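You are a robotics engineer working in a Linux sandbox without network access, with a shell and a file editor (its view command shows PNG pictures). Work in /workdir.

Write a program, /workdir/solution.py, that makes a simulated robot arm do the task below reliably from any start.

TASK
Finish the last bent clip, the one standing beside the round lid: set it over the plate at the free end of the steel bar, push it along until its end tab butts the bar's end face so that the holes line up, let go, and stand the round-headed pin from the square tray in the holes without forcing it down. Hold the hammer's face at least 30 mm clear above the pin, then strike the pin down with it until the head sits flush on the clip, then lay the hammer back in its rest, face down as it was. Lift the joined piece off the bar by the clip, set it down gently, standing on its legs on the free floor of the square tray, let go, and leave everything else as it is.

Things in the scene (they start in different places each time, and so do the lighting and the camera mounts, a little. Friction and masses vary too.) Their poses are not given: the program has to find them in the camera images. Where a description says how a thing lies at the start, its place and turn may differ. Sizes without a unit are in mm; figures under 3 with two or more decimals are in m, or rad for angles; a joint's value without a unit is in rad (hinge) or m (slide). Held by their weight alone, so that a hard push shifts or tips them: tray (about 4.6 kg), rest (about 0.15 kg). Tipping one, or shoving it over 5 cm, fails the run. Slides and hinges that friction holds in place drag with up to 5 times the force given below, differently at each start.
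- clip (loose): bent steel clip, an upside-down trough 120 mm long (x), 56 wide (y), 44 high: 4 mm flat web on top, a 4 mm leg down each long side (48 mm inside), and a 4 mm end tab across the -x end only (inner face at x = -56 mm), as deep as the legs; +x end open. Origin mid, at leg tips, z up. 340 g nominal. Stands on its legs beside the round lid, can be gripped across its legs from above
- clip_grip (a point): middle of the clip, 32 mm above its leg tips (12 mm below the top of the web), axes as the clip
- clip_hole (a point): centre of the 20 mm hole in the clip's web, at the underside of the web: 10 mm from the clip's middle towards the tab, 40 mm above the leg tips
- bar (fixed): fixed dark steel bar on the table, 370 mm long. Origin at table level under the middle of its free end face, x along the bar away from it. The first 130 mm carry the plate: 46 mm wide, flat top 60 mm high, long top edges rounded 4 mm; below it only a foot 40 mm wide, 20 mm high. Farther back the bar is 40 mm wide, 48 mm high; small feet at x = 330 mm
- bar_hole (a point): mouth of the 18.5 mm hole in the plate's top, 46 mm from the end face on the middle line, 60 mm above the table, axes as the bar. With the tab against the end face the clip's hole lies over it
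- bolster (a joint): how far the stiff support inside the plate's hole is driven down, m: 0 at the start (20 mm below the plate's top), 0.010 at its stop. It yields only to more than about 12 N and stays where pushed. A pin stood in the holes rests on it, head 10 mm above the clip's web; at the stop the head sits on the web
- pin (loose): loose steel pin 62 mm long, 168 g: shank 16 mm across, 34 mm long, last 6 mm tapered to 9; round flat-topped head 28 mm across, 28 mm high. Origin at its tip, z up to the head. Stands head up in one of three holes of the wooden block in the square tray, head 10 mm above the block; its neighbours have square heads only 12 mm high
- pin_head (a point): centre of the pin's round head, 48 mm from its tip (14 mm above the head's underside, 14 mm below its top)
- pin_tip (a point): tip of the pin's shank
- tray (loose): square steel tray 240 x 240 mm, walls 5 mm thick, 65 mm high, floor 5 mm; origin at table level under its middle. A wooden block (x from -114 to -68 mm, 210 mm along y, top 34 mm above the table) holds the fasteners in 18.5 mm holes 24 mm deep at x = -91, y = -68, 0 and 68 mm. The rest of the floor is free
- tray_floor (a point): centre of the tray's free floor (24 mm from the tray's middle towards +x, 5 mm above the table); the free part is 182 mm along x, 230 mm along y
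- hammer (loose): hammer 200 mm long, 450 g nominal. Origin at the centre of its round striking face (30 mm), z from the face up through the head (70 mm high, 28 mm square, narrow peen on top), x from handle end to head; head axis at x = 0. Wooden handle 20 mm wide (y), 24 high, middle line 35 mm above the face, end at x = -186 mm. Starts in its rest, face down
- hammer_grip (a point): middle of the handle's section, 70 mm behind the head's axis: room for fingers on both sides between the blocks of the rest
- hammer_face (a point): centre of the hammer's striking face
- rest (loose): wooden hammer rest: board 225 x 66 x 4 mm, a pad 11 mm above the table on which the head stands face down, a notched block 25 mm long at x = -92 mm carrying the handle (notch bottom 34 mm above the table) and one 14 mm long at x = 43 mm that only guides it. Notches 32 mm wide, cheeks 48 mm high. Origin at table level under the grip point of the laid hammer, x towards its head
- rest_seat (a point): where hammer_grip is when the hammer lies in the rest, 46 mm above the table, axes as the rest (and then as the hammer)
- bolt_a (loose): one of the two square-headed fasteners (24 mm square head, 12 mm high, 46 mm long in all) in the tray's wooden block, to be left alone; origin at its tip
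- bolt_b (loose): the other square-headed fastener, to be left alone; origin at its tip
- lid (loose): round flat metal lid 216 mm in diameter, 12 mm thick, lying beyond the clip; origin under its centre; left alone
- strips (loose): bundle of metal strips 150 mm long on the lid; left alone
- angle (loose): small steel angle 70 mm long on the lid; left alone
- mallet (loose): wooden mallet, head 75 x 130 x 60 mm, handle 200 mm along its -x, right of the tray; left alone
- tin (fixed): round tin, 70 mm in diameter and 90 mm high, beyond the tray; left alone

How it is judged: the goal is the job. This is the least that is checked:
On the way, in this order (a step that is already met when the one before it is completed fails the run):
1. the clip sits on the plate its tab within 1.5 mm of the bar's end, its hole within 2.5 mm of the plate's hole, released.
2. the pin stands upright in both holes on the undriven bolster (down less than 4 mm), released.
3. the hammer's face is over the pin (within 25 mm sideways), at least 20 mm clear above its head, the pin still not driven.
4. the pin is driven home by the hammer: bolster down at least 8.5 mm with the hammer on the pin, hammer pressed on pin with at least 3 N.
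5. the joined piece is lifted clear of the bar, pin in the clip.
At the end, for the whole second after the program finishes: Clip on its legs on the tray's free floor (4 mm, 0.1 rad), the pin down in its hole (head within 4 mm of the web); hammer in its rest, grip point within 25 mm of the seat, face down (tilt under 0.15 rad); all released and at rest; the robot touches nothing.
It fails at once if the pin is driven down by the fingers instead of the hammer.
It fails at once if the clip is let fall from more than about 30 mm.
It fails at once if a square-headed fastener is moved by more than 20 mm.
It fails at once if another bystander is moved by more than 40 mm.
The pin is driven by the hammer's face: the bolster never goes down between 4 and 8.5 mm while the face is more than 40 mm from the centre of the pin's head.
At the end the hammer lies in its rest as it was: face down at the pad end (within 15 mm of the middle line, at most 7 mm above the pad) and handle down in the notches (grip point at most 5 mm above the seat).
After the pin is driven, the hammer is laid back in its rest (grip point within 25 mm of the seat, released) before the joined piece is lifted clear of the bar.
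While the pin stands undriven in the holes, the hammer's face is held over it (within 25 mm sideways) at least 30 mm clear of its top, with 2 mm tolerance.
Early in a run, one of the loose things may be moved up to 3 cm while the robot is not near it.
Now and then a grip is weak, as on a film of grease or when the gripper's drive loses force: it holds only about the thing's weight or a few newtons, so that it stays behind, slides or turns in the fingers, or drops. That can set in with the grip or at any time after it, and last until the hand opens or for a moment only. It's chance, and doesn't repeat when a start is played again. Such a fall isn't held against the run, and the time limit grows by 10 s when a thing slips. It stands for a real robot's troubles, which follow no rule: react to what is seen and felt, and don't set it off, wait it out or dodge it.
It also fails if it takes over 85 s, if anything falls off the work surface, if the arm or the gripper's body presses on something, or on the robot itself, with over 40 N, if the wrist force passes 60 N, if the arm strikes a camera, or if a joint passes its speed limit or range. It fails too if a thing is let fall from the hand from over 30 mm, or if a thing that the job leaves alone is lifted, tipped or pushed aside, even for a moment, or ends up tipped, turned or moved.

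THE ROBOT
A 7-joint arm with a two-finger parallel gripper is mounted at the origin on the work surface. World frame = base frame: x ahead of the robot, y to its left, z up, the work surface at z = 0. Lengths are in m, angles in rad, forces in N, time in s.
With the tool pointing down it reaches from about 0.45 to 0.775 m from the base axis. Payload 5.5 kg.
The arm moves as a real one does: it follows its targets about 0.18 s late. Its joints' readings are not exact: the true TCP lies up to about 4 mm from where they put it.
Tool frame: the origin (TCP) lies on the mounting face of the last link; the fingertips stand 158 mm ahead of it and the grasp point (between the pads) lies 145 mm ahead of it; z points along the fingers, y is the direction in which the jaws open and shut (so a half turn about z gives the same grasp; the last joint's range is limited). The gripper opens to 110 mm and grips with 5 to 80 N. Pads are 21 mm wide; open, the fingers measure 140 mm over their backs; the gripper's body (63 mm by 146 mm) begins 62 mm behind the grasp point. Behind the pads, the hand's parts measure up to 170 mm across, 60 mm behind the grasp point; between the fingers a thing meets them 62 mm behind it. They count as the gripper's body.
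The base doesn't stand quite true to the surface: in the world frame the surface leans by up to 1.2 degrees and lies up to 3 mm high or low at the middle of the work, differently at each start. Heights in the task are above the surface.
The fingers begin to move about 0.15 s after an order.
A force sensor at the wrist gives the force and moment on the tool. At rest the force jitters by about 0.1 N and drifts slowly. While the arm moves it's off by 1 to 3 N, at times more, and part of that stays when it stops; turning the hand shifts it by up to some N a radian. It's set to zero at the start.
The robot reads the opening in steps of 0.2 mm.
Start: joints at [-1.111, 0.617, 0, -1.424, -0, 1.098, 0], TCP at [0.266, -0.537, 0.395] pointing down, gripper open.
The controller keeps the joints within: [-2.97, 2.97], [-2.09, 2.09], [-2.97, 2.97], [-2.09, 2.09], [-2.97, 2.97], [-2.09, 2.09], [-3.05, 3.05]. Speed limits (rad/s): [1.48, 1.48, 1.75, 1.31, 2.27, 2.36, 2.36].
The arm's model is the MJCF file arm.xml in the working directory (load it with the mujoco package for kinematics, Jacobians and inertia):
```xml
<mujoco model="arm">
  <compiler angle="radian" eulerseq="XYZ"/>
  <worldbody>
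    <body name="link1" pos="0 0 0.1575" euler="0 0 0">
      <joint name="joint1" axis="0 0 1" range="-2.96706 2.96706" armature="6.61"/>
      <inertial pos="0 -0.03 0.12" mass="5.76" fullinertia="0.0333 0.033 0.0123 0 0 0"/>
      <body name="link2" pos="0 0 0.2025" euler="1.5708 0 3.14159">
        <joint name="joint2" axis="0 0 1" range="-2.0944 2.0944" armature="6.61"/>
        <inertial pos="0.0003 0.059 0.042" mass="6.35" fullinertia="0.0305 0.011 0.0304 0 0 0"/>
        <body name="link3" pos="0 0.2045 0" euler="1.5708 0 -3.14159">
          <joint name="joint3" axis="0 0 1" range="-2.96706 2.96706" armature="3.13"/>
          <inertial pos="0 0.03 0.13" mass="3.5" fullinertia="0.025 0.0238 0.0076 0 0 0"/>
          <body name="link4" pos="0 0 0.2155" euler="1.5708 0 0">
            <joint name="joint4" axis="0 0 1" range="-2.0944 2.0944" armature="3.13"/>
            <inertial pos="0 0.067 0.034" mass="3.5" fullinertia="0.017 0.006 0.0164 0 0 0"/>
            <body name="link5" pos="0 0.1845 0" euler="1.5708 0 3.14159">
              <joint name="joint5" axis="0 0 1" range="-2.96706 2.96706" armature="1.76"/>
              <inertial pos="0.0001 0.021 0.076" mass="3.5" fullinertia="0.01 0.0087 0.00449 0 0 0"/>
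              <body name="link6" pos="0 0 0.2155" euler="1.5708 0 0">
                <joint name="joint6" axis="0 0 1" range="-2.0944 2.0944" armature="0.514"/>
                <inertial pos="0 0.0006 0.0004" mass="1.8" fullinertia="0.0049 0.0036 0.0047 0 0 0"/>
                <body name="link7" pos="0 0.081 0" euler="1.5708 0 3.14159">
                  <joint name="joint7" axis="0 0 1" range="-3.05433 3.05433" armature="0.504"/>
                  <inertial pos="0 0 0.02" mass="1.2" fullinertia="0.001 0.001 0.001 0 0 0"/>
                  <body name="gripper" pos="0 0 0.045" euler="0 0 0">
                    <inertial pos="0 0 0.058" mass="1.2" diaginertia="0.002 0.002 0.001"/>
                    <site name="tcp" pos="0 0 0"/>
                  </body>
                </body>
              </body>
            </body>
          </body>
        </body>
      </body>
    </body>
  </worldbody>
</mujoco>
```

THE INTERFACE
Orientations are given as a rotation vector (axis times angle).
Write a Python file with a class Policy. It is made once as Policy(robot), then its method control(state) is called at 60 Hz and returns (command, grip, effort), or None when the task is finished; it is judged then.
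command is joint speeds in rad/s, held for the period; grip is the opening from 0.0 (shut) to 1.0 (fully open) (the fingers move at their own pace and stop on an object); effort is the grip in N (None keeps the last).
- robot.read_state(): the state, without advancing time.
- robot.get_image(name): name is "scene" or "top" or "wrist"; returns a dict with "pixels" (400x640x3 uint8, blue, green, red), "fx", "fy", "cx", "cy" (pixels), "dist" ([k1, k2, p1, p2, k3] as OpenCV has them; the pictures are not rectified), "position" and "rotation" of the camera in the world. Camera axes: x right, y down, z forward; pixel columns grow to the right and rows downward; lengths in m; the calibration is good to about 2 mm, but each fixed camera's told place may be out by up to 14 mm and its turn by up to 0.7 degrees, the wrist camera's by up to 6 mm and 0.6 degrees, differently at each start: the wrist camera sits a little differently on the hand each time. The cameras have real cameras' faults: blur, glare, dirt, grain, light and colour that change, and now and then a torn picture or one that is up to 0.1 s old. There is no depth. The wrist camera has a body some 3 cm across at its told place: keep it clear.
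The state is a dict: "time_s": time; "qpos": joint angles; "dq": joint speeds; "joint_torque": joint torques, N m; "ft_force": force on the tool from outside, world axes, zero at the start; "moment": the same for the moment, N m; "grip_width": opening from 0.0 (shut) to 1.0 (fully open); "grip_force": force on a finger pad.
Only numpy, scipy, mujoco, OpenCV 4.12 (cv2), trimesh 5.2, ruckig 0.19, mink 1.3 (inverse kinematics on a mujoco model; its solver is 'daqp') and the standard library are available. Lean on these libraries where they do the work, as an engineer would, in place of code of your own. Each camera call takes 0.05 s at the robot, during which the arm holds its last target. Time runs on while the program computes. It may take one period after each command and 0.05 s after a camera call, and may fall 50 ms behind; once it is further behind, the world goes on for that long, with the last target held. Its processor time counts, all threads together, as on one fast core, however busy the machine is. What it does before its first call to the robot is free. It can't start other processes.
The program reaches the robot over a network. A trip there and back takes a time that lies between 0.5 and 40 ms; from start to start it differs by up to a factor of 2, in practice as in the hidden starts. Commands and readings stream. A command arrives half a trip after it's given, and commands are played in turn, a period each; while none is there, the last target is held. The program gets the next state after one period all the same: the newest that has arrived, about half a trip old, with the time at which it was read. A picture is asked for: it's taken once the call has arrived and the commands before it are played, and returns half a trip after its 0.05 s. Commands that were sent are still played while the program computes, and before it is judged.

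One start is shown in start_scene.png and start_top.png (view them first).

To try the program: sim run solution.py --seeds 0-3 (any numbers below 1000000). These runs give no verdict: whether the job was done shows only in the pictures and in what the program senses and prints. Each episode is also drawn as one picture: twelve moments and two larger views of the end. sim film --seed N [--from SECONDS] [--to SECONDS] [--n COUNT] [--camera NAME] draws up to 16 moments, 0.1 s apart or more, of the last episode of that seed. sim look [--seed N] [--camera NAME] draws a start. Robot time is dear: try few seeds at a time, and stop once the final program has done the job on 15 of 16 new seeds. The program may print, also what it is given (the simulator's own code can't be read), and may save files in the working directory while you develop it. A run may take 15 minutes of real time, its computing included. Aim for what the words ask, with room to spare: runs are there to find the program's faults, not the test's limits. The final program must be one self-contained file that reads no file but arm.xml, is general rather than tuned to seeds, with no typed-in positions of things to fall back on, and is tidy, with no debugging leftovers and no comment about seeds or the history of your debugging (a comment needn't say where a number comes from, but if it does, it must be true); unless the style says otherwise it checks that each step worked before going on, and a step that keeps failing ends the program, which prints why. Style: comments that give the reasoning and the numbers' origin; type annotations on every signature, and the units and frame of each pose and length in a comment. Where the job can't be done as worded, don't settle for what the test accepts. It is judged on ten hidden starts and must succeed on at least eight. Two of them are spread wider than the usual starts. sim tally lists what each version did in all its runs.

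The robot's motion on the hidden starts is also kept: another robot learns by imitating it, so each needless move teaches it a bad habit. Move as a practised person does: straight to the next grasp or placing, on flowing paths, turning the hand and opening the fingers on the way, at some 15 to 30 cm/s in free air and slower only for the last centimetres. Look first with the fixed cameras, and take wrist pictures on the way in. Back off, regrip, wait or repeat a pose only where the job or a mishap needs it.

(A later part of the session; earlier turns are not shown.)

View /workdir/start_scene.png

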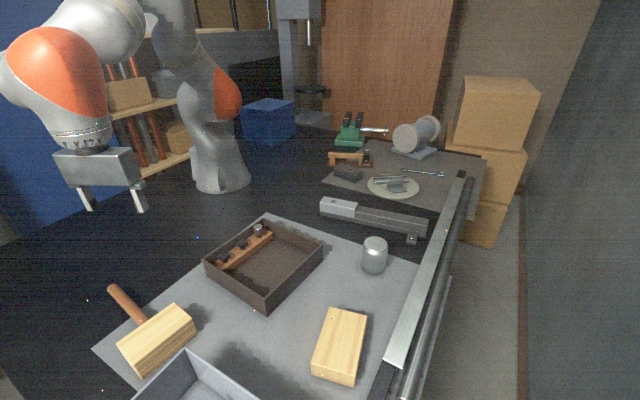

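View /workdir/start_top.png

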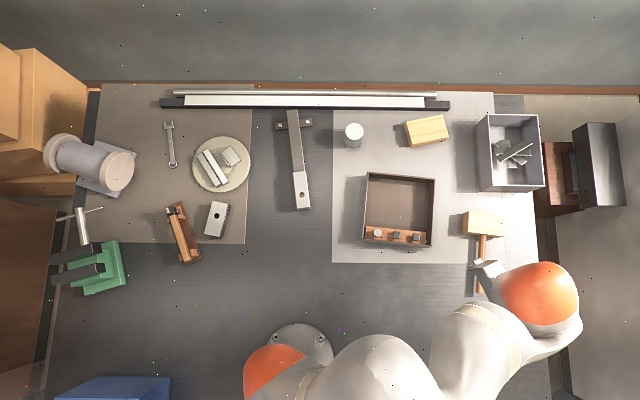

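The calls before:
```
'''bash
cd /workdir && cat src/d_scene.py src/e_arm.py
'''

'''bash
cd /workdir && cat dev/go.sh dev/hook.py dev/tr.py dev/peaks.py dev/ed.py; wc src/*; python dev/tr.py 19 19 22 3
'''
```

```text

# ---------------------------------------------------------------------------- the estimate

# Standard deviations of twists (m, rad). The view noises are what no number of edge points
# averages away.
MOUNT_SPREAD = (0.004,) * 3 + (0.006,) * 3  # the task: told to 6 mm and 0.6 degrees
TABLE_SPREAD = (1e-6, 1e-6, 0.003, 0.012, 0.012, 1e-6)  # the task: 3 mm, and 1.2 degrees of lean
STANDING = (0.01, 0.01, 0.0012, 0.002, 0.002, 0.1)  # on the table, bar the arm's own errors
GRIPPED = (0.001, 0.0003, 0.0007, 0.003, 0.006, 0.003)  # flat pads fix y and two of the turns
SLID = (0.003, 0.0003, 0.003, 0.003, 0.03, 0.003)  # in the fingers, after it has moved there
HELD_VIEW_NOISE = (0.0005, 0.0005, 0.002, 0.006, 0.015, 0.006)  # half hidden: depth is vague
HAND_VIEW_NOISE = (0.0003,) * 3 + (0.003,) * 3  # the pads: the arm's errors do not enter
TABLE_PIVOT = pose(0.6)  # world frame: the middle of the arm's reach, about which the lean is taken


@dataclass
class Thing:
    """Where one thing is believed to be."""
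    shape: Shape
    nominal: Array  # hand frame while held; otherwise table frame, and upright
    lying: Array  # the thing's pose in that upright frame; no turn unless it has fallen over
    held: bool
    slot: slice  # of the unknowns: the twist that follows the nominal pose
    seen: bool  # by the wrist camera, since it came to lie there


@dataclass
class Sighting:
    """One fit as whitened linear equations: rows @ unknowns[columns] + lag * age = values."""
    columns: Array
    rows: Array
    lag: Array  # per second of the picture's age
    values: Array


class Scene:
    """A least-squares estimate of the camera's mount, the table and every thing's pose."""

    def __init__(self, told_mount: Array) -> None:
        """told_mount: the wrist camera in the hand frame, as the robot tells it."""
        self.told_mount = told_mount
        self.unknowns = np.zeros(12)  # twists: mount, table, then one for each placing of a thing
        self.spreads = np.r_[MOUNT_SPREAD, TABLE_SPREAD]
        self.things: dict[str, Thing] = {}
        self.sightings: list[Sighting] = []

    @property
    def mount(self) -> Array:
        """The wrist camera in the hand frame."""
        return self.told_mount @ from_twist(self.unknowns[:6])

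    @property
    def table(self) -> Array:
        """The table frame in the world frame."""
        return TABLE_PIVOT @ from_twist(self.unknowns[6:12]) @ inverse(TABLE_PIVOT)

    def place(self, name: str, shape: Shape, nominal: Array, held: bool = False,
              spread: Sequence[float] = STANDING, seen: bool = True, lying: Array = np.eye(4)) -> None:
        """Start afresh on a thing's pose (hand frame if held, else table frame)."""
        first = len(self.unknowns)
        self.unknowns, self.spreads = np.r_[self.unknowns, np.zeros(6)], np.r_[self.spreads, spread]
        self.things[name] = Thing(shape, nominal, lying, held, slice(first, first + 6), seen)

    def local(self, name: str) -> Array:
        """A thing's pose in the hand frame if it is held, else in the table frame."""
        thing = self.things[name]
        return thing.nominal @ from_twist(self.unknowns[thing.slot]) @ thing.lying

    def world(self, name: str, hand: Array | None = None) -> Array:
        """A thing's pose in the world frame; for a held one, give the hand's (world frame)."""
        return (hand if self.things[name].held else self.table) @ self.local(name)

    def add(self, name: str | None, fit: Fit, hand: Array, velocity: Array) -> None:
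        """Take in a fit of a thing, or of the fingers (no name).

        hand: world frame, when the picture was asked for. velocity: its twist per second.
        """
        camera = hand @ self.mount
        world = hand if name is None else self.world(name, hand)
        expected = inverse(camera) @ world
        by_camera = -adjoint(inverse(expected))
        blocks, columns, lag, noise = [by_camera], np.arange(6), np.zeros(6), HAND_VIEW_NOISE
        if name is not None:
            thing = self.things[name]
            blocks.append(adjoint(inverse(thing.lying)))
            columns = np.r_[columns, thing.slot]
            noise = HELD_VIEW_NOISE
            if not thing.held:
                blocks.append(adjoint(inverse(world) @ self.table @ TABLE_PIVOT))
                columns = np.r_[columns, 6:12]
                lag = -by_camera @ adjoint(inverse(self.mount)) @ velocity
                # The joints' errors cancel the better, the nearer the hand is to the thing.
                away = np.linalg.norm((world - hand)[:3, 3])
                noise = (0.0002 + 0.003 * away + 0.002 * np.linalg.norm(lag[:3]),) * 3 + (0.003,) * 3
        rows = np.hstack(blocks)
        covariance = np.linalg.inv(fit.information + np.eye(6))  # + 1 keeps unseen turns finite
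        values = (rows @ self.unknowns[columns] + to_twist(inverse(expected) @ fit.pose)
                  + covariance @ fit.pull)
        whiten = np.linalg.inv(np.linalg.cholesky(covariance + np.diag(np.square(noise))))
        self.sightings.append(Sighting(columns, whiten @ rows, whiten @ lag, whiten @ values))

    def solve(self) -> None:
        """Weigh all sightings together. Reweighting lets the odd false fit count for little,
        and lets the odd picture be old (up to 0.1 s, says the task) while most are fresh."""
        count, size = len(self.sightings), len(self.unknowns)
        rows = np.zeros((count, 6, size))
        for block, sighting in zip(rows, self.sightings):
            block[:, sighting.columns] = sighting.rows
        lags = np.array([sighting.lag for sighting in self.sightings])
        values = np.array([sighting.values for sighting in self.sightings])
        trust, age_spread = np.ones(count), np.full(count, 0.02)  # s
        for _ in range(4):
            # Each age is solved for within its own sighting, which leaves a 6x6 weight.
            gain = lags / (age_spread ** -2 + (lags * lags).sum(1))[:, None]
            weights = np.eye(6) - lags[:, :, None] * gain[:, None, :]
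            weighted = (trust[:, None, None] * weights @ rows).reshape(-1, size)
            self.unknowns = np.linalg.solve(weighted.T @ rows.reshape(-1, size) + np.diag(self.spreads ** -2),
                                            weighted.T @ values.ravel())
            misses = values - rows @ self.unknowns
            ages = (gain * misses).sum(1)
            age_spread = np.hypot(0.004, 1.5 * np.maximum(ages, 0))
            trust = 1 / (1 + np.einsum("ni,nij,nj->n", misses, weights, misses) / 15)


# ---------------------------------------------------------------------------- the arm

SPEED_LIMITS = np.array([1.48, 1.48, 1.75, 1.31, 2.27, 2.36, 2.36])  # rad/s, the task's
CRUISE = 0.27  # m/s sideways in free air
CLIMB = 0.20  # m/s upwards
SINK = 0.16  # m/s downwards, while pictures are taken
ARC_RADIUS = 0.55  # m: bearings are planned as arcs at this radius, a usual one for the work


class Axes:
    """Jerk-limited motion of a few coordinates that arrive together."""

    def __init__(self, start: Sequence[float], speeds: Sequence[float], pushes: Sequence[float]) -> None:
        """speeds, pushes: the usual limits of speed and acceleration, in m or rad, and s."""
        self.speeds, self.pushes = np.array(speeds), np.array(pushes)
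        self.generator = ruckig.Ruckig(len(start), DT)
        self.input = ruckig.InputParameter(len(start))
        self.reset(start)

    @property
    def position(self) -> Array:
        return np.array(self.input.current_position)

    @property
    def velocity(self) -> Array:
        return np.array(self.input.current_velocity)

    def reset(self, position: Sequence[float]) -> None:
        """Stand at a position at once."""
        self.input.current_position = list(position)
        self.input.current_velocity = self.input.current_acceleration = [0.0] * len(position)
        self.aim(position)

    def _limit(self, vigour: float) -> None:
        self.input.max_acceleration = list(self.pushes * vigour)
        self.input.max_jerk = list(self.pushes * 7 * vigour ** 1.5)

    def aim(self, target: Sequence[float], speed: float | None = None, vigour: float = 1.0) -> None:
        """Head for a position and stop there; vigour scales the accelerations."""
        self.input.control_interface = ruckig.ControlInterface.Position
        self.input.target_position, self.input.target_velocity = list(target), [0.0] * len(target)
        self.input.max_velocity = list(self.speeds if speed is None else self.speeds * speed / self.speeds[0])
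        self._limit(vigour)

    def run(self, velocity: Sequence[float]) -> None:
        """Take up a velocity."""
        self.input.control_interface = ruckig.ControlInterface.Velocity
        self.input.target_velocity = list(velocity)
        self._limit(2.0)

    def _trajectory(self) -> ruckig.Trajectory | None:
        trajectory = ruckig.Trajectory(len(self.speeds))
        # Rounding can defeat the synchronisation of a motion that is all but over.
        for self.input.synchronization in (ruckig.Synchronization.Phase, ruckig.Synchronization.No):
            try:
                self.generator.calculate(self.input, trajectory)
                return trajectory
            except ruckig.RuckigError:
                continue
        return None

    def time_left(self) -> float:
        """Seconds until the aim is reached."""
        trajectory = self._trajectory()
        return trajectory.duration if trajectory else 0.0

    def step(self) -> None:
        """Advance one period."""
        state, trajectory = self.input, self._trajectory()
        if trajectory:
            state.current_position, state.current_velocity, state.current_acceleration = trajectory.at_time(DT)
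        else:
            self.reset(self.position)


class Arm:
    """Leads the hand along smooth paths. Height and sideways motion are planned apart, so
    that a rise, a traverse and a descent can flow into each other."""

    def __init__(self) -> None:
        self.model = mujoco.MjModel.from_xml_path("arm.xml")
        self.model.jnt_range[:] = np.sign(self.model.jnt_range) * (np.abs(self.model.jnt_range) - 0.02)
        self.data = mujoco.MjData(self.model)
        self.joints = mink.Configuration(self.model)  # the targets that the robot follows
        self.reach = mink.FrameTask("tcp", "site", position_cost=1.0, orientation_cost=0.3)
        self.posture = mink.PostureTask(self.model, cost=[0, 0, 0.003, 0, 0, 0, 0], gain=0.1)
        self.limits = [mink.ConfigurationLimit(self.model), mink.VelocityLimit(
            self.model, {f"joint{i + 1}": 0.85 * limit for i, limit in enumerate(SPEED_LIMITS)})]

    def start(self, joints: Array) -> None:
        self.joints.update(joints)
        place = self.coordinates(self.measure(joints, np.zeros(7))[0])
        self.plan = Axes(place[:5], (CRUISE, CRUISE, 1.7, 0.8, 0.8), (0.8, 0.8, 4.0, 3.0, 3.0))
        self.lift = Axes(place[5:], (CLIMB,), (0.8,))
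        self.lead = 0.0  # s by which the height is sent ahead, to make up for the arm's lag

    def measure(self, joints: Array, speeds: Array) -> tuple[Array, Array]:
        """The hand's pose (world frame) and its twist per second, from joint readings."""
        self.data.qpos[:] = joints
        mujoco.mj_kinematics(self.model, self.data)
        mujoco.mj_comPos(self.model, self.data)
        tool, jacobian = np.eye(4), np.zeros((6, 7))
        tool[:3, :3], tool[:3, 3] = self.data.site_xmat[0].reshape(3, 3), self.data.site_xpos[0]
        hand = tool @ HAND_IN_TOOL
        mujoco.mj_jac(self.model, self.data, jacobian[:3], jacobian[3:], hand[:3, 3].copy(),
                      self.model.site_bodyid[0])
        return hand, ((jacobian @ speeds).reshape(2, 3) @ hand[:3, :3]).ravel()

    @staticmethod
    def coordinates(hand: Array, near_yaw: float | None = None) -> Array:
        """(radius, arc, yaw, lean about world x, about world y, z) of a hand pose (world frame).

        Planning in radius and arc keeps long moves out of the ring near the base that the
        elbow cannot fold into, and bends short ones by no more than a few millimetres.
        The last joint stands at about (bearing - yaw), so of the yaws a full turn apart the
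        one within half a turn of the bearing is taken, or near_yaw's if that is barely beyond.
        """
        axis = np.cross([0, 0, 1], hand[:3, 2])
        lean = unit(axis) * np.arctan2(np.linalg.norm(axis), hand[2, 2])
        yaw, bearing = yaw_of(from_twist(np.r_[0, 0, 0, -lean]) @ hand), np.arctan2(hand[1, 3], hand[0, 3])
        yaw = bearing + wrap(yaw - bearing)
        if near_yaw is not None and abs(near_yaw + wrap(yaw - near_yaw) - bearing) < np.pi + 0.2:
            yaw = near_yaw + wrap(yaw - near_yaw)
        return np.array([np.hypot(*hand[:2, 3]), bearing * ARC_RADIUS, yaw, lean[0], lean[1], hand[2, 3]])

    @property
    def reference(self) -> Array:
        """Where the hand is being led, world frame; it gets there some 0.18 s later."""
        radius, arc, yaw, lean_x, lean_y = self.plan.position
        x, y = radius * np.cos(arc / ARC_RADIUS), radius * np.sin(arc / ARC_RADIUS)
        return from_twist([x, y, self.lift.position[0], lean_x, lean_y, 0]) @ pose(yaw=yaw)

    def aim(self, hand: Array, speed: float | None = None) -> None:
        """Head straight for a nearby pose (world frame)."""
        place = self.coordinates(hand, self.plan.position[2])
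        self.plan.aim(place[:5], speed)
        self.lift.aim(place[5:], speed)

    def glide(self, velocity: Array, turn: float = 0.0) -> None:
        """Move at a velocity (m/s, world frame) and turn about the vertical (rad/s)."""
        radius, arc = self.plan.position[:2]
        outward, along, _ = pose(yaw=-arc / ARC_RADIUS)[:3, :3] @ velocity
        self.plan.run([outward, along * ARC_RADIUS / radius, turn, 0.0, 0.0])
        self.lift.run(velocity[2:])

    def halt(self, hand: Array) -> None:
        """Stop at a pose (world frame) at once, dropping the lead that the targets have on it."""
        place = self.coordinates(hand, self.plan.position[2])
        self.plan.reset(place[:5])
        self.lift.reset(place[5:])

    def step(self) -> Array:
        """Advance one period; returns the joint speeds, rad/s."""
        self.plan.step()
        self.lift.step()
        target = pose(z=self.lead * self.lift.velocity[0]) @ self.reference @ inverse(HAND_IN_TOOL)
        self.reach.set_target(mink.SE3.from_matrix(target))
        # The last joint ends just short of half a turn; swinging the elbow makes up the rest.
        _, arc, yaw = self.plan.position[:3]
        turn = yaw - arc / ARC_RADIUS
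        self.posture.set_target(np.eye(7)[2] * np.sign(turn) * 0.5 * max(abs(turn) - 2.6, 0))
        speeds = mink.solve_ik(self.joints, [self.reach, self.posture], DT, "daqp", damping=1e-9,
                               limits=self.limits)
        self.joints.integrate_inplace(speeds, DT)
        return speeds
```

```text
cd /workdir; cat src/*.py > solution.py; cat solution.py dev/hook.py $2 > dev/dbg.py; sim run dev/dbg.py --seeds $1

# ======== debug hooks
import pickle as _pk, glob as _gl, time as _tm
np.set_printoptions(precision=1,suppress=True,linewidth=170)
_P=Policy; _fit=Picture.fit; _pinit=Picture.__init__; _PICS=[]
def _init2(self,image,shrink):
    _pinit(self,image,shrink); self.rec=dict(image=image,fits=[],t=_ME[0].time,width=_ME[0].width,held=_ME[0].held); _PICS.append(self.rec)
def _fit2(self,shape,start,*a,**k):
    f=_fit(self,shape,start,*a,**k)
    n=[k for k,v in globals().items() if v is shape]; n=n[0] if n else 'hand'
    if f: self.rec['fits'].append(dict(name=n,start=start,pose=f.pose,support=f.support,count=f.count,px=self.project(apply(f.pose,self.visible(shape,f.pose)[0])),args=a))
    return f
Picture.__init__=_init2; Picture.fit=_fit2; _ME=[None]
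class Policy(_P):
    def __init__(s,r): super().__init__(r); s.log=[]; _ME[0]=s; s.said=[]; _PICS.clear()
    def say(s,t): s.said.append((s.time,t)); super().say(t)
    def control(s,st):
        t=_tm.process_time()
        try: o=super().control(st)
        except Exception:
            import traceback; print(traceback.format_exc()); o=None
        s.log.append(dict(t=s.time,hand=s.hand,ref=s.arm.reference,w=np.r_[st['ft_force'],st['moment']],width=s.width,sq=s.squeeze,cpu=_tm.process_time()-t,held=s.held,q=st['qpos'],v=s.velocity,open=s.opening))
        if o is None or s.time>100:
            sc=s.scene; print('mount',sc.unknowns[:6]*1e3,'table',sc.unknowns[8:11]*1e3)
            k=len(_gl.glob('/workdir/data/r_*')); print('LOG',k)
            _pk.dump(dict(log=s.log,pics=_PICS,said=s.said,mount=sc.mount,told=sc.told_mount,table=sc.table,things={n:sc.local(n) for n in sc.things}),open(f'/workdir/data/r_{k}.pkl','wb')); return None
        return o
from common import *
np.set_printoptions(precision=2)
d=pickle.load(open(f'data/r_{sys.argv[1]}.pkl','rb'));t0,t1=float(sys.argv[2]),float(sys.argv[3]);n=int(sys.argv[4]) if len(sys.argv)>4 else 3
for l in [l for l in d['log'] if t0<=l['t']<=t1][::n]:
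    print(f"{l['t']:.2f}",l['hand'][:3,3]*1e3,'lead',(l['ref']-l['hand'])[:3,3]*1e3,'F',l['w'][:3],'M',l['w'][3:],f"w{l['width']*1e3:.1f} sq{l['sq']:.0f}")
from common import *
for k in sys.argv[1:]:
    d=pickle.load(open(f'data/r_{k}.pkl','rb'));L=d['log']
    F=np.array([np.linalg.norm(l['w'][:3]) for l in L]);out=[]
    for _ in range(5):
        i=F.argmax();out.append(f"{L[i]['t']:.1f}s:{F[i]:.0f}");F[max(0,i-30):i+30]=0
    print(k,out)
def edit(path,*pairs):
    s=open(path).read()
    for a,b in pairs:
        assert s.count(a)==1,(path,s.count(a),a)
        s=s.replace(a,b)
    open(path,'w').write(s)
def between(path,a,b,new):
    s=open(path).read();i=s.index(a);j=s.index(b,i) if b else len(s)
    open(path,'w').write(s[:i]+new+s[j:])
   93   515  3213 src/a_head.py
  179  1429 10252 src/b_shapes.py
  227  1708 13151 src/c_vision.py
  123   854  6572 src/d_scene.py
  167   910  8456 src/e_arm.py
  450  3046 24095 src/f_body.py
  316  1804 16137 src/g_job.py
 1555 10266 81876 total
19.00 [556.44  43.33 132.07] lead [ -0.25   0.36 -12.46] F [-1.2  -0.35 -0.97] M [ 0.   -0.03  0.02] w27.6 sq10
19.05 [556.31  43.47 128.55] lead [ -0.13   0.25 -10.95] F [-1.48 -0.63 -2.53] M [ 0.01 -0.03  0.01] w27.6 sq10
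19.10 [556.22  43.56 125.3 ] lead [-0.05  0.2  -9.69] F [-0.71 -0.39 -2.47] M [ 0.   -0.04  0.02] w27.6 sq10
19.15 [556.17  43.61 122.45] lead [ 0.01  0.18 -8.84] F [-0.04 -0.79 -1.37] M [-0.   -0.03  0.03] w27.6 sq10
19.20 [556.15  43.67 119.94] lead [ 0.02  0.16 -8.32] F [-0.54 -0.47 -1.53] M [ 0.   -0.03  0.02] w27.6 sq10
19.25 [556.14  43.72 117.63] lead [ 0.03  0.14 -8.02] F [-1.   -0.56 -1.4 ] M [-0.   -0.03  0.03] w27.6 sq10
19.30 [556.14  43.76 115.46] lead [ 0.03  0.14 -7.85] F [-1.5  -0.61 -0.76] M [-0.   -0.04  0.02] w27.6 sq10
19.35 [556.14  43.79 113.35] lead [ 0.03  0.14 -7.74] F [-1.17 -0.33 -1.68] M [-0.   -0.03  0.02] w27.6 sq10
19.40 [556.14  43.82 111.29] lead [ 0.03  0.14 -7.68] F [-1.29 -0.53 -1.2 ] M [-0.01 -0.03  0.02] w27.6 sq10
19.45 [556.13  43.87 109.26] lead [ 0.03  0.13 -7.65] F [-1.26 -0.79 -1.18] M [-0.01 -0.04  0.02] w27.6 sq10
19.50 [556.13  43.91 107.24] lead [ 0.03  0.12 -7.63] F [-0.42 -0.29 -1.75] M [-0.   -0.04  0.02] w27.6 sq10
19.55 [556.13  43.94 105.23] lead [ 0.02  0.13 -7.62] F [-0.88 -1.   -1.55] M [ 0.   -0.03  0.02] w27.6 sq10
19.60 [556.12  43.97 103.22] lead [ 0.03  0.13 -7.45] F [-0.69 -0.85 -1.33] M [-0.   -0.04  0.02] w27.6 sq10
19.65 [556.12  44.01 101.23] lead [ 0.03  0.12 -6.94] F [-0.37 -0.6  -1.79] M [-0.   -0.04  0.02] w27.6 sq10
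19.70 [556.11  44.04  99.27] lead [ 0.04  0.11 -6.18] F [-0.64 -0.6  -1.45] M [-0.   -0.04  0.02] w27.6 sq10
19.75 [556.1   44.07  97.46] lead [ 0.05  0.09 -5.34] F [-1.   -0.57 -1.82] M [-0.01 -0.03  0.02] w27.6 sq10
19.80 [556.09  44.09  95.85] lead [ 0.05  0.08 -4.5 ] F [-0.73 -0.58 -1.91] M [-0.   -0.03  0.02] w27.8 sq5
19.85 [556.08  44.12  94.46] lead [ 0.07  0.07 -3.74] F [-0.87 -0.83 -2.22] M [-0.01 -0.04  0.03] w27.8 sq5
19.90 [556.08  44.14  93.3 ] lead [ 0.06  0.05 -3.07] F [-0.93 -0.59 -2.22] M [-0.   -0.04  0.03] w27.8 sq5
19.95 [556.07  44.15  92.32] lead [ 0.07  0.05 -2.5 ] F [-1.2  -0.67 -2.32] M [-0.   -0.03  0.02] w27.8 sq5
20.00 [556.08  44.16  91.53] lead [ 0.06  0.05 -2.03] F [-1.64 -0.62 -1.93] M [-0.   -0.04  0.03] w27.8 sq5
20.05 [556.1   44.18  90.89] lead [ 0.04  0.03 -1.66] F [-1.07 -0.76  0.67] M [ 0.   -0.05  0.03] w27.8 sq5
20.10 [556.13  44.18  90.39] lead [ 0.01  0.03 -1.41] F [-1.09 -0.63  0.4 ] M [-0.   -0.04  0.03] w27.8 sq5
20.15 [556.14  44.19  89.97] lead [ 0.    0.02 -1.24] F [-0.93 -0.84  0.53] M [-0.01 -0.04  0.03] w27.8 sq5
20.20 [556.14  44.2   89.61] lead [-0.    0.02 -1.13] F [-0.82 -0.63  0.69] M [-0.01 -0.04  0.03] w27.8 sq5
20.25 [556.15  44.21  89.29] lead [-0.01  0.02 -1.06] F [-0.73 -0.73  0.96] M [-0.01 -0.04  0.03] w27.8 sq5
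20.30 [556.15  44.21  89.  ] lead [-0.01  0.02 -1.02] F [-0.92 -0.67  0.86] M [-0.01 -0.04  0.02] w27.8 sq5
20.35 [556.15  44.22  88.73] lead [-0.01  0.02 -1.  ] F [-0.81 -0.8   0.61] M [-0.01 -0.04  0.03] w27.8 sq5
20.40 [556.15  44.22  88.47] lead [-0.01  0.02 -0.99] F [-0.86 -0.96  0.81] M [-0.01 -0.04  0.02] w27.8 sq5
20.45 [556.15  44.23  88.21] lead [-0.01  0.02 -0.98] F [-0.87 -0.65  0.74] M [-0.01 -0.04  0.03] w27.8 sq5
20.50 [556.15  44.23  87.95] lead [-0.01  0.02 -0.97] F [-1.06 -0.79  0.6 ] M [-0.01 -0.04  0.02] w27.8 sq5
20.55 [556.15  44.23  87.71] lead [-0.01  0.02 -0.97] F [-0.9  -0.87  0.72] M [-0.01 -0.04  0.02] w27.8 sq5
20.60 [556.15  44.24  87.45] lead [-0.01  0.02 -0.97] F [-0.94 -0.85  0.81] M [-0.01 -0.03  0.02] w27.8 sq5
20.65 [556.15  44.24  87.2 ] lead [-0.02  0.02 -0.97] F [-0.92 -0.64  0.73] M [-0.01 -0.03  0.03] w27.8 sq5
20.70 [556.15  44.26  86.95] lead [-0.02  0.01 -0.97] F [-0.96 -0.48  0.67] M [-0.01 -0.04  0.02] w27.8 sq5
20.75 [556.15  44.25  86.7 ] lead [-0.02  0.02 -0.97] F [-0.78 -0.74  0.66] M [-0.01 -0.04  0.02] w27.6 sq5
20.80 [556.15  44.26  86.45] lead [-0.01  0.02 -0.97] F [-0.98 -0.67  0.94] M [-0.01 -0.03  0.02] w27.6 sq5
20.85 [556.15  44.25  86.2 ] lead [-0.02  0.02 -0.97] F [-1.08 -0.71  0.81] M [-0.01 -0.04  0.03] w27.6 sq5
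20.90 [556.15  44.26  85.95] lead [-0.01  0.02 -0.97] F [-0.89 -0.83  0.76] M [-0.01 -0.04  0.03] w27.6 sq5
20.95 [556.15  44.27  85.7 ] lead [-0.02  0.01 -0.97] F [-0.99 -0.62  0.82] M [-0.   -0.04  0.03] w27.6 sq5
21.00 [556.14  44.28  85.45] lead [-0.01  0.01 -0.97] F [-0.98 -0.79  0.86] M [-0.01 -0.04  0.02] w27.6 sq5
21.05 [556.15  44.28  85.2 ] lead [-0.02  0.02 -0.97] F [-0.61 -0.61  0.79] M [-0.01 -0.04  0.02] w27.6 sq5
21.10 [556.15  44.28  84.95] lead [-0.02  0.02 -0.97] F [-0.78 -0.7   0.61] M [-0.01 -0.04  0.02] w27.6 sq5
21.15 [556.14  44.28  84.7 ] lead [-0.01  0.02 -0.97] F [-0.69 -1.11  0.9 ] M [-0.   -0.03  0.02] w27.6 sq5
21.20 [556.15  44.29  84.45] lead [-0.01  0.02 -0.97] F [-0.95 -0.84  0.81] M [-0.   -0.04  0.02] w27.6 sq5
21.25 [556.14  44.29  84.2 ] lead [-0.01  0.02 -0.97] F [-0.92 -0.72  0.73] M [-0.01 -0.03  0.02] w27.6 sq5
21.30 [556.15  44.3   83.95] lead [-0.02  0.02 -0.97] F [-1.   -0.94  0.63] M [ 0.   -0.03  0.02] w27.6 sq5
21.35 [556.15  44.3   83.7 ] lead [-0.01  0.02 -0.97] F [-0.91 -0.75  0.93] M [-0.   -0.04  0.01] w27.6 sq5
21.40 [556.15  44.3   83.45] lead [-0.02  0.02 -0.97] F [-0.94 -0.82  0.88] M [ 0.   -0.03  0.02] w27.6 sq5
21.45 [556.14  44.32  83.2 ] lead [-0.01  0.01 -0.97] F [-0.85 -0.61  0.8 ] M [ 0.   -0.03  0.01] w27.6 sq5
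21.50 [556.14  44.32  82.95] lead [-0.01  0.01 -0.97] F [-0.84 -0.64  0.59] M [ 0.   -0.03  0.02] w27.6 sq5
21.55 [556.14  44.32  82.7 ] lead [-0.01  0.01 -0.97] F [-0.73 -0.74  0.65] M [ 0.   -0.03  0.02] w27.6 sq5
21.60 [556.15  44.32  82.45] lead [-0.02  0.02 -0.97] F [-0.82 -0.78  0.64] M [ 0.01 -0.04  0.02] w27.6 sq5
21.65 [556.14  44.33  82.2 ] lead [-0.01  0.02 -0.97] F [-0.86 -0.55  0.64] M [ 0.   -0.04  0.02] w27.6 sq5
21.70 [556.14  44.33  81.95] lead [-0.01  0.02 -0.97] F [-1.03 -0.66  0.52] M [ 0.   -0.04  0.01] w27.6 sq5
21.75 [556.14  44.34  81.7 ] lead [-0.01 -0.    0.3 ] F [-1.21 -0.67  0.6 ] M [ 0.   -0.04  0.02] w27.6 sq5
21.80 [556.14  44.34  81.46] lead [-0.01 -0.01  0.54] F [-1.13 -0.67  0.66] M [-0.   -0.04  0.03] w27.6 sq5
21.85 [556.1   44.34  81.44] lead [ 0.03 -0.01  0.56] F [-1.05 -0.67 -0.53] M [-0.   -0.03  0.02] w27.6 sq5
21.90 [556.1   44.34  81.59] lead [ 0.03 -0.01  0.41] F [-1.   -0.5  -0.24] M [-0.   -0.04  0.02] w27.6 sq5
21.95 [556.12  44.34  81.74] lead [ 0.01 -0.    0.3 ] F [-0.87 -0.81  0.19] M [-0.   -0.03  0.02] w34.3 sq0
22.00 [556.13  44.34  81.84] lead [ 0.   -0.    0.69] F [-0.87 -0.72  0.16] M [ 0.   -0.04  0.02] w41.3 sq0
```

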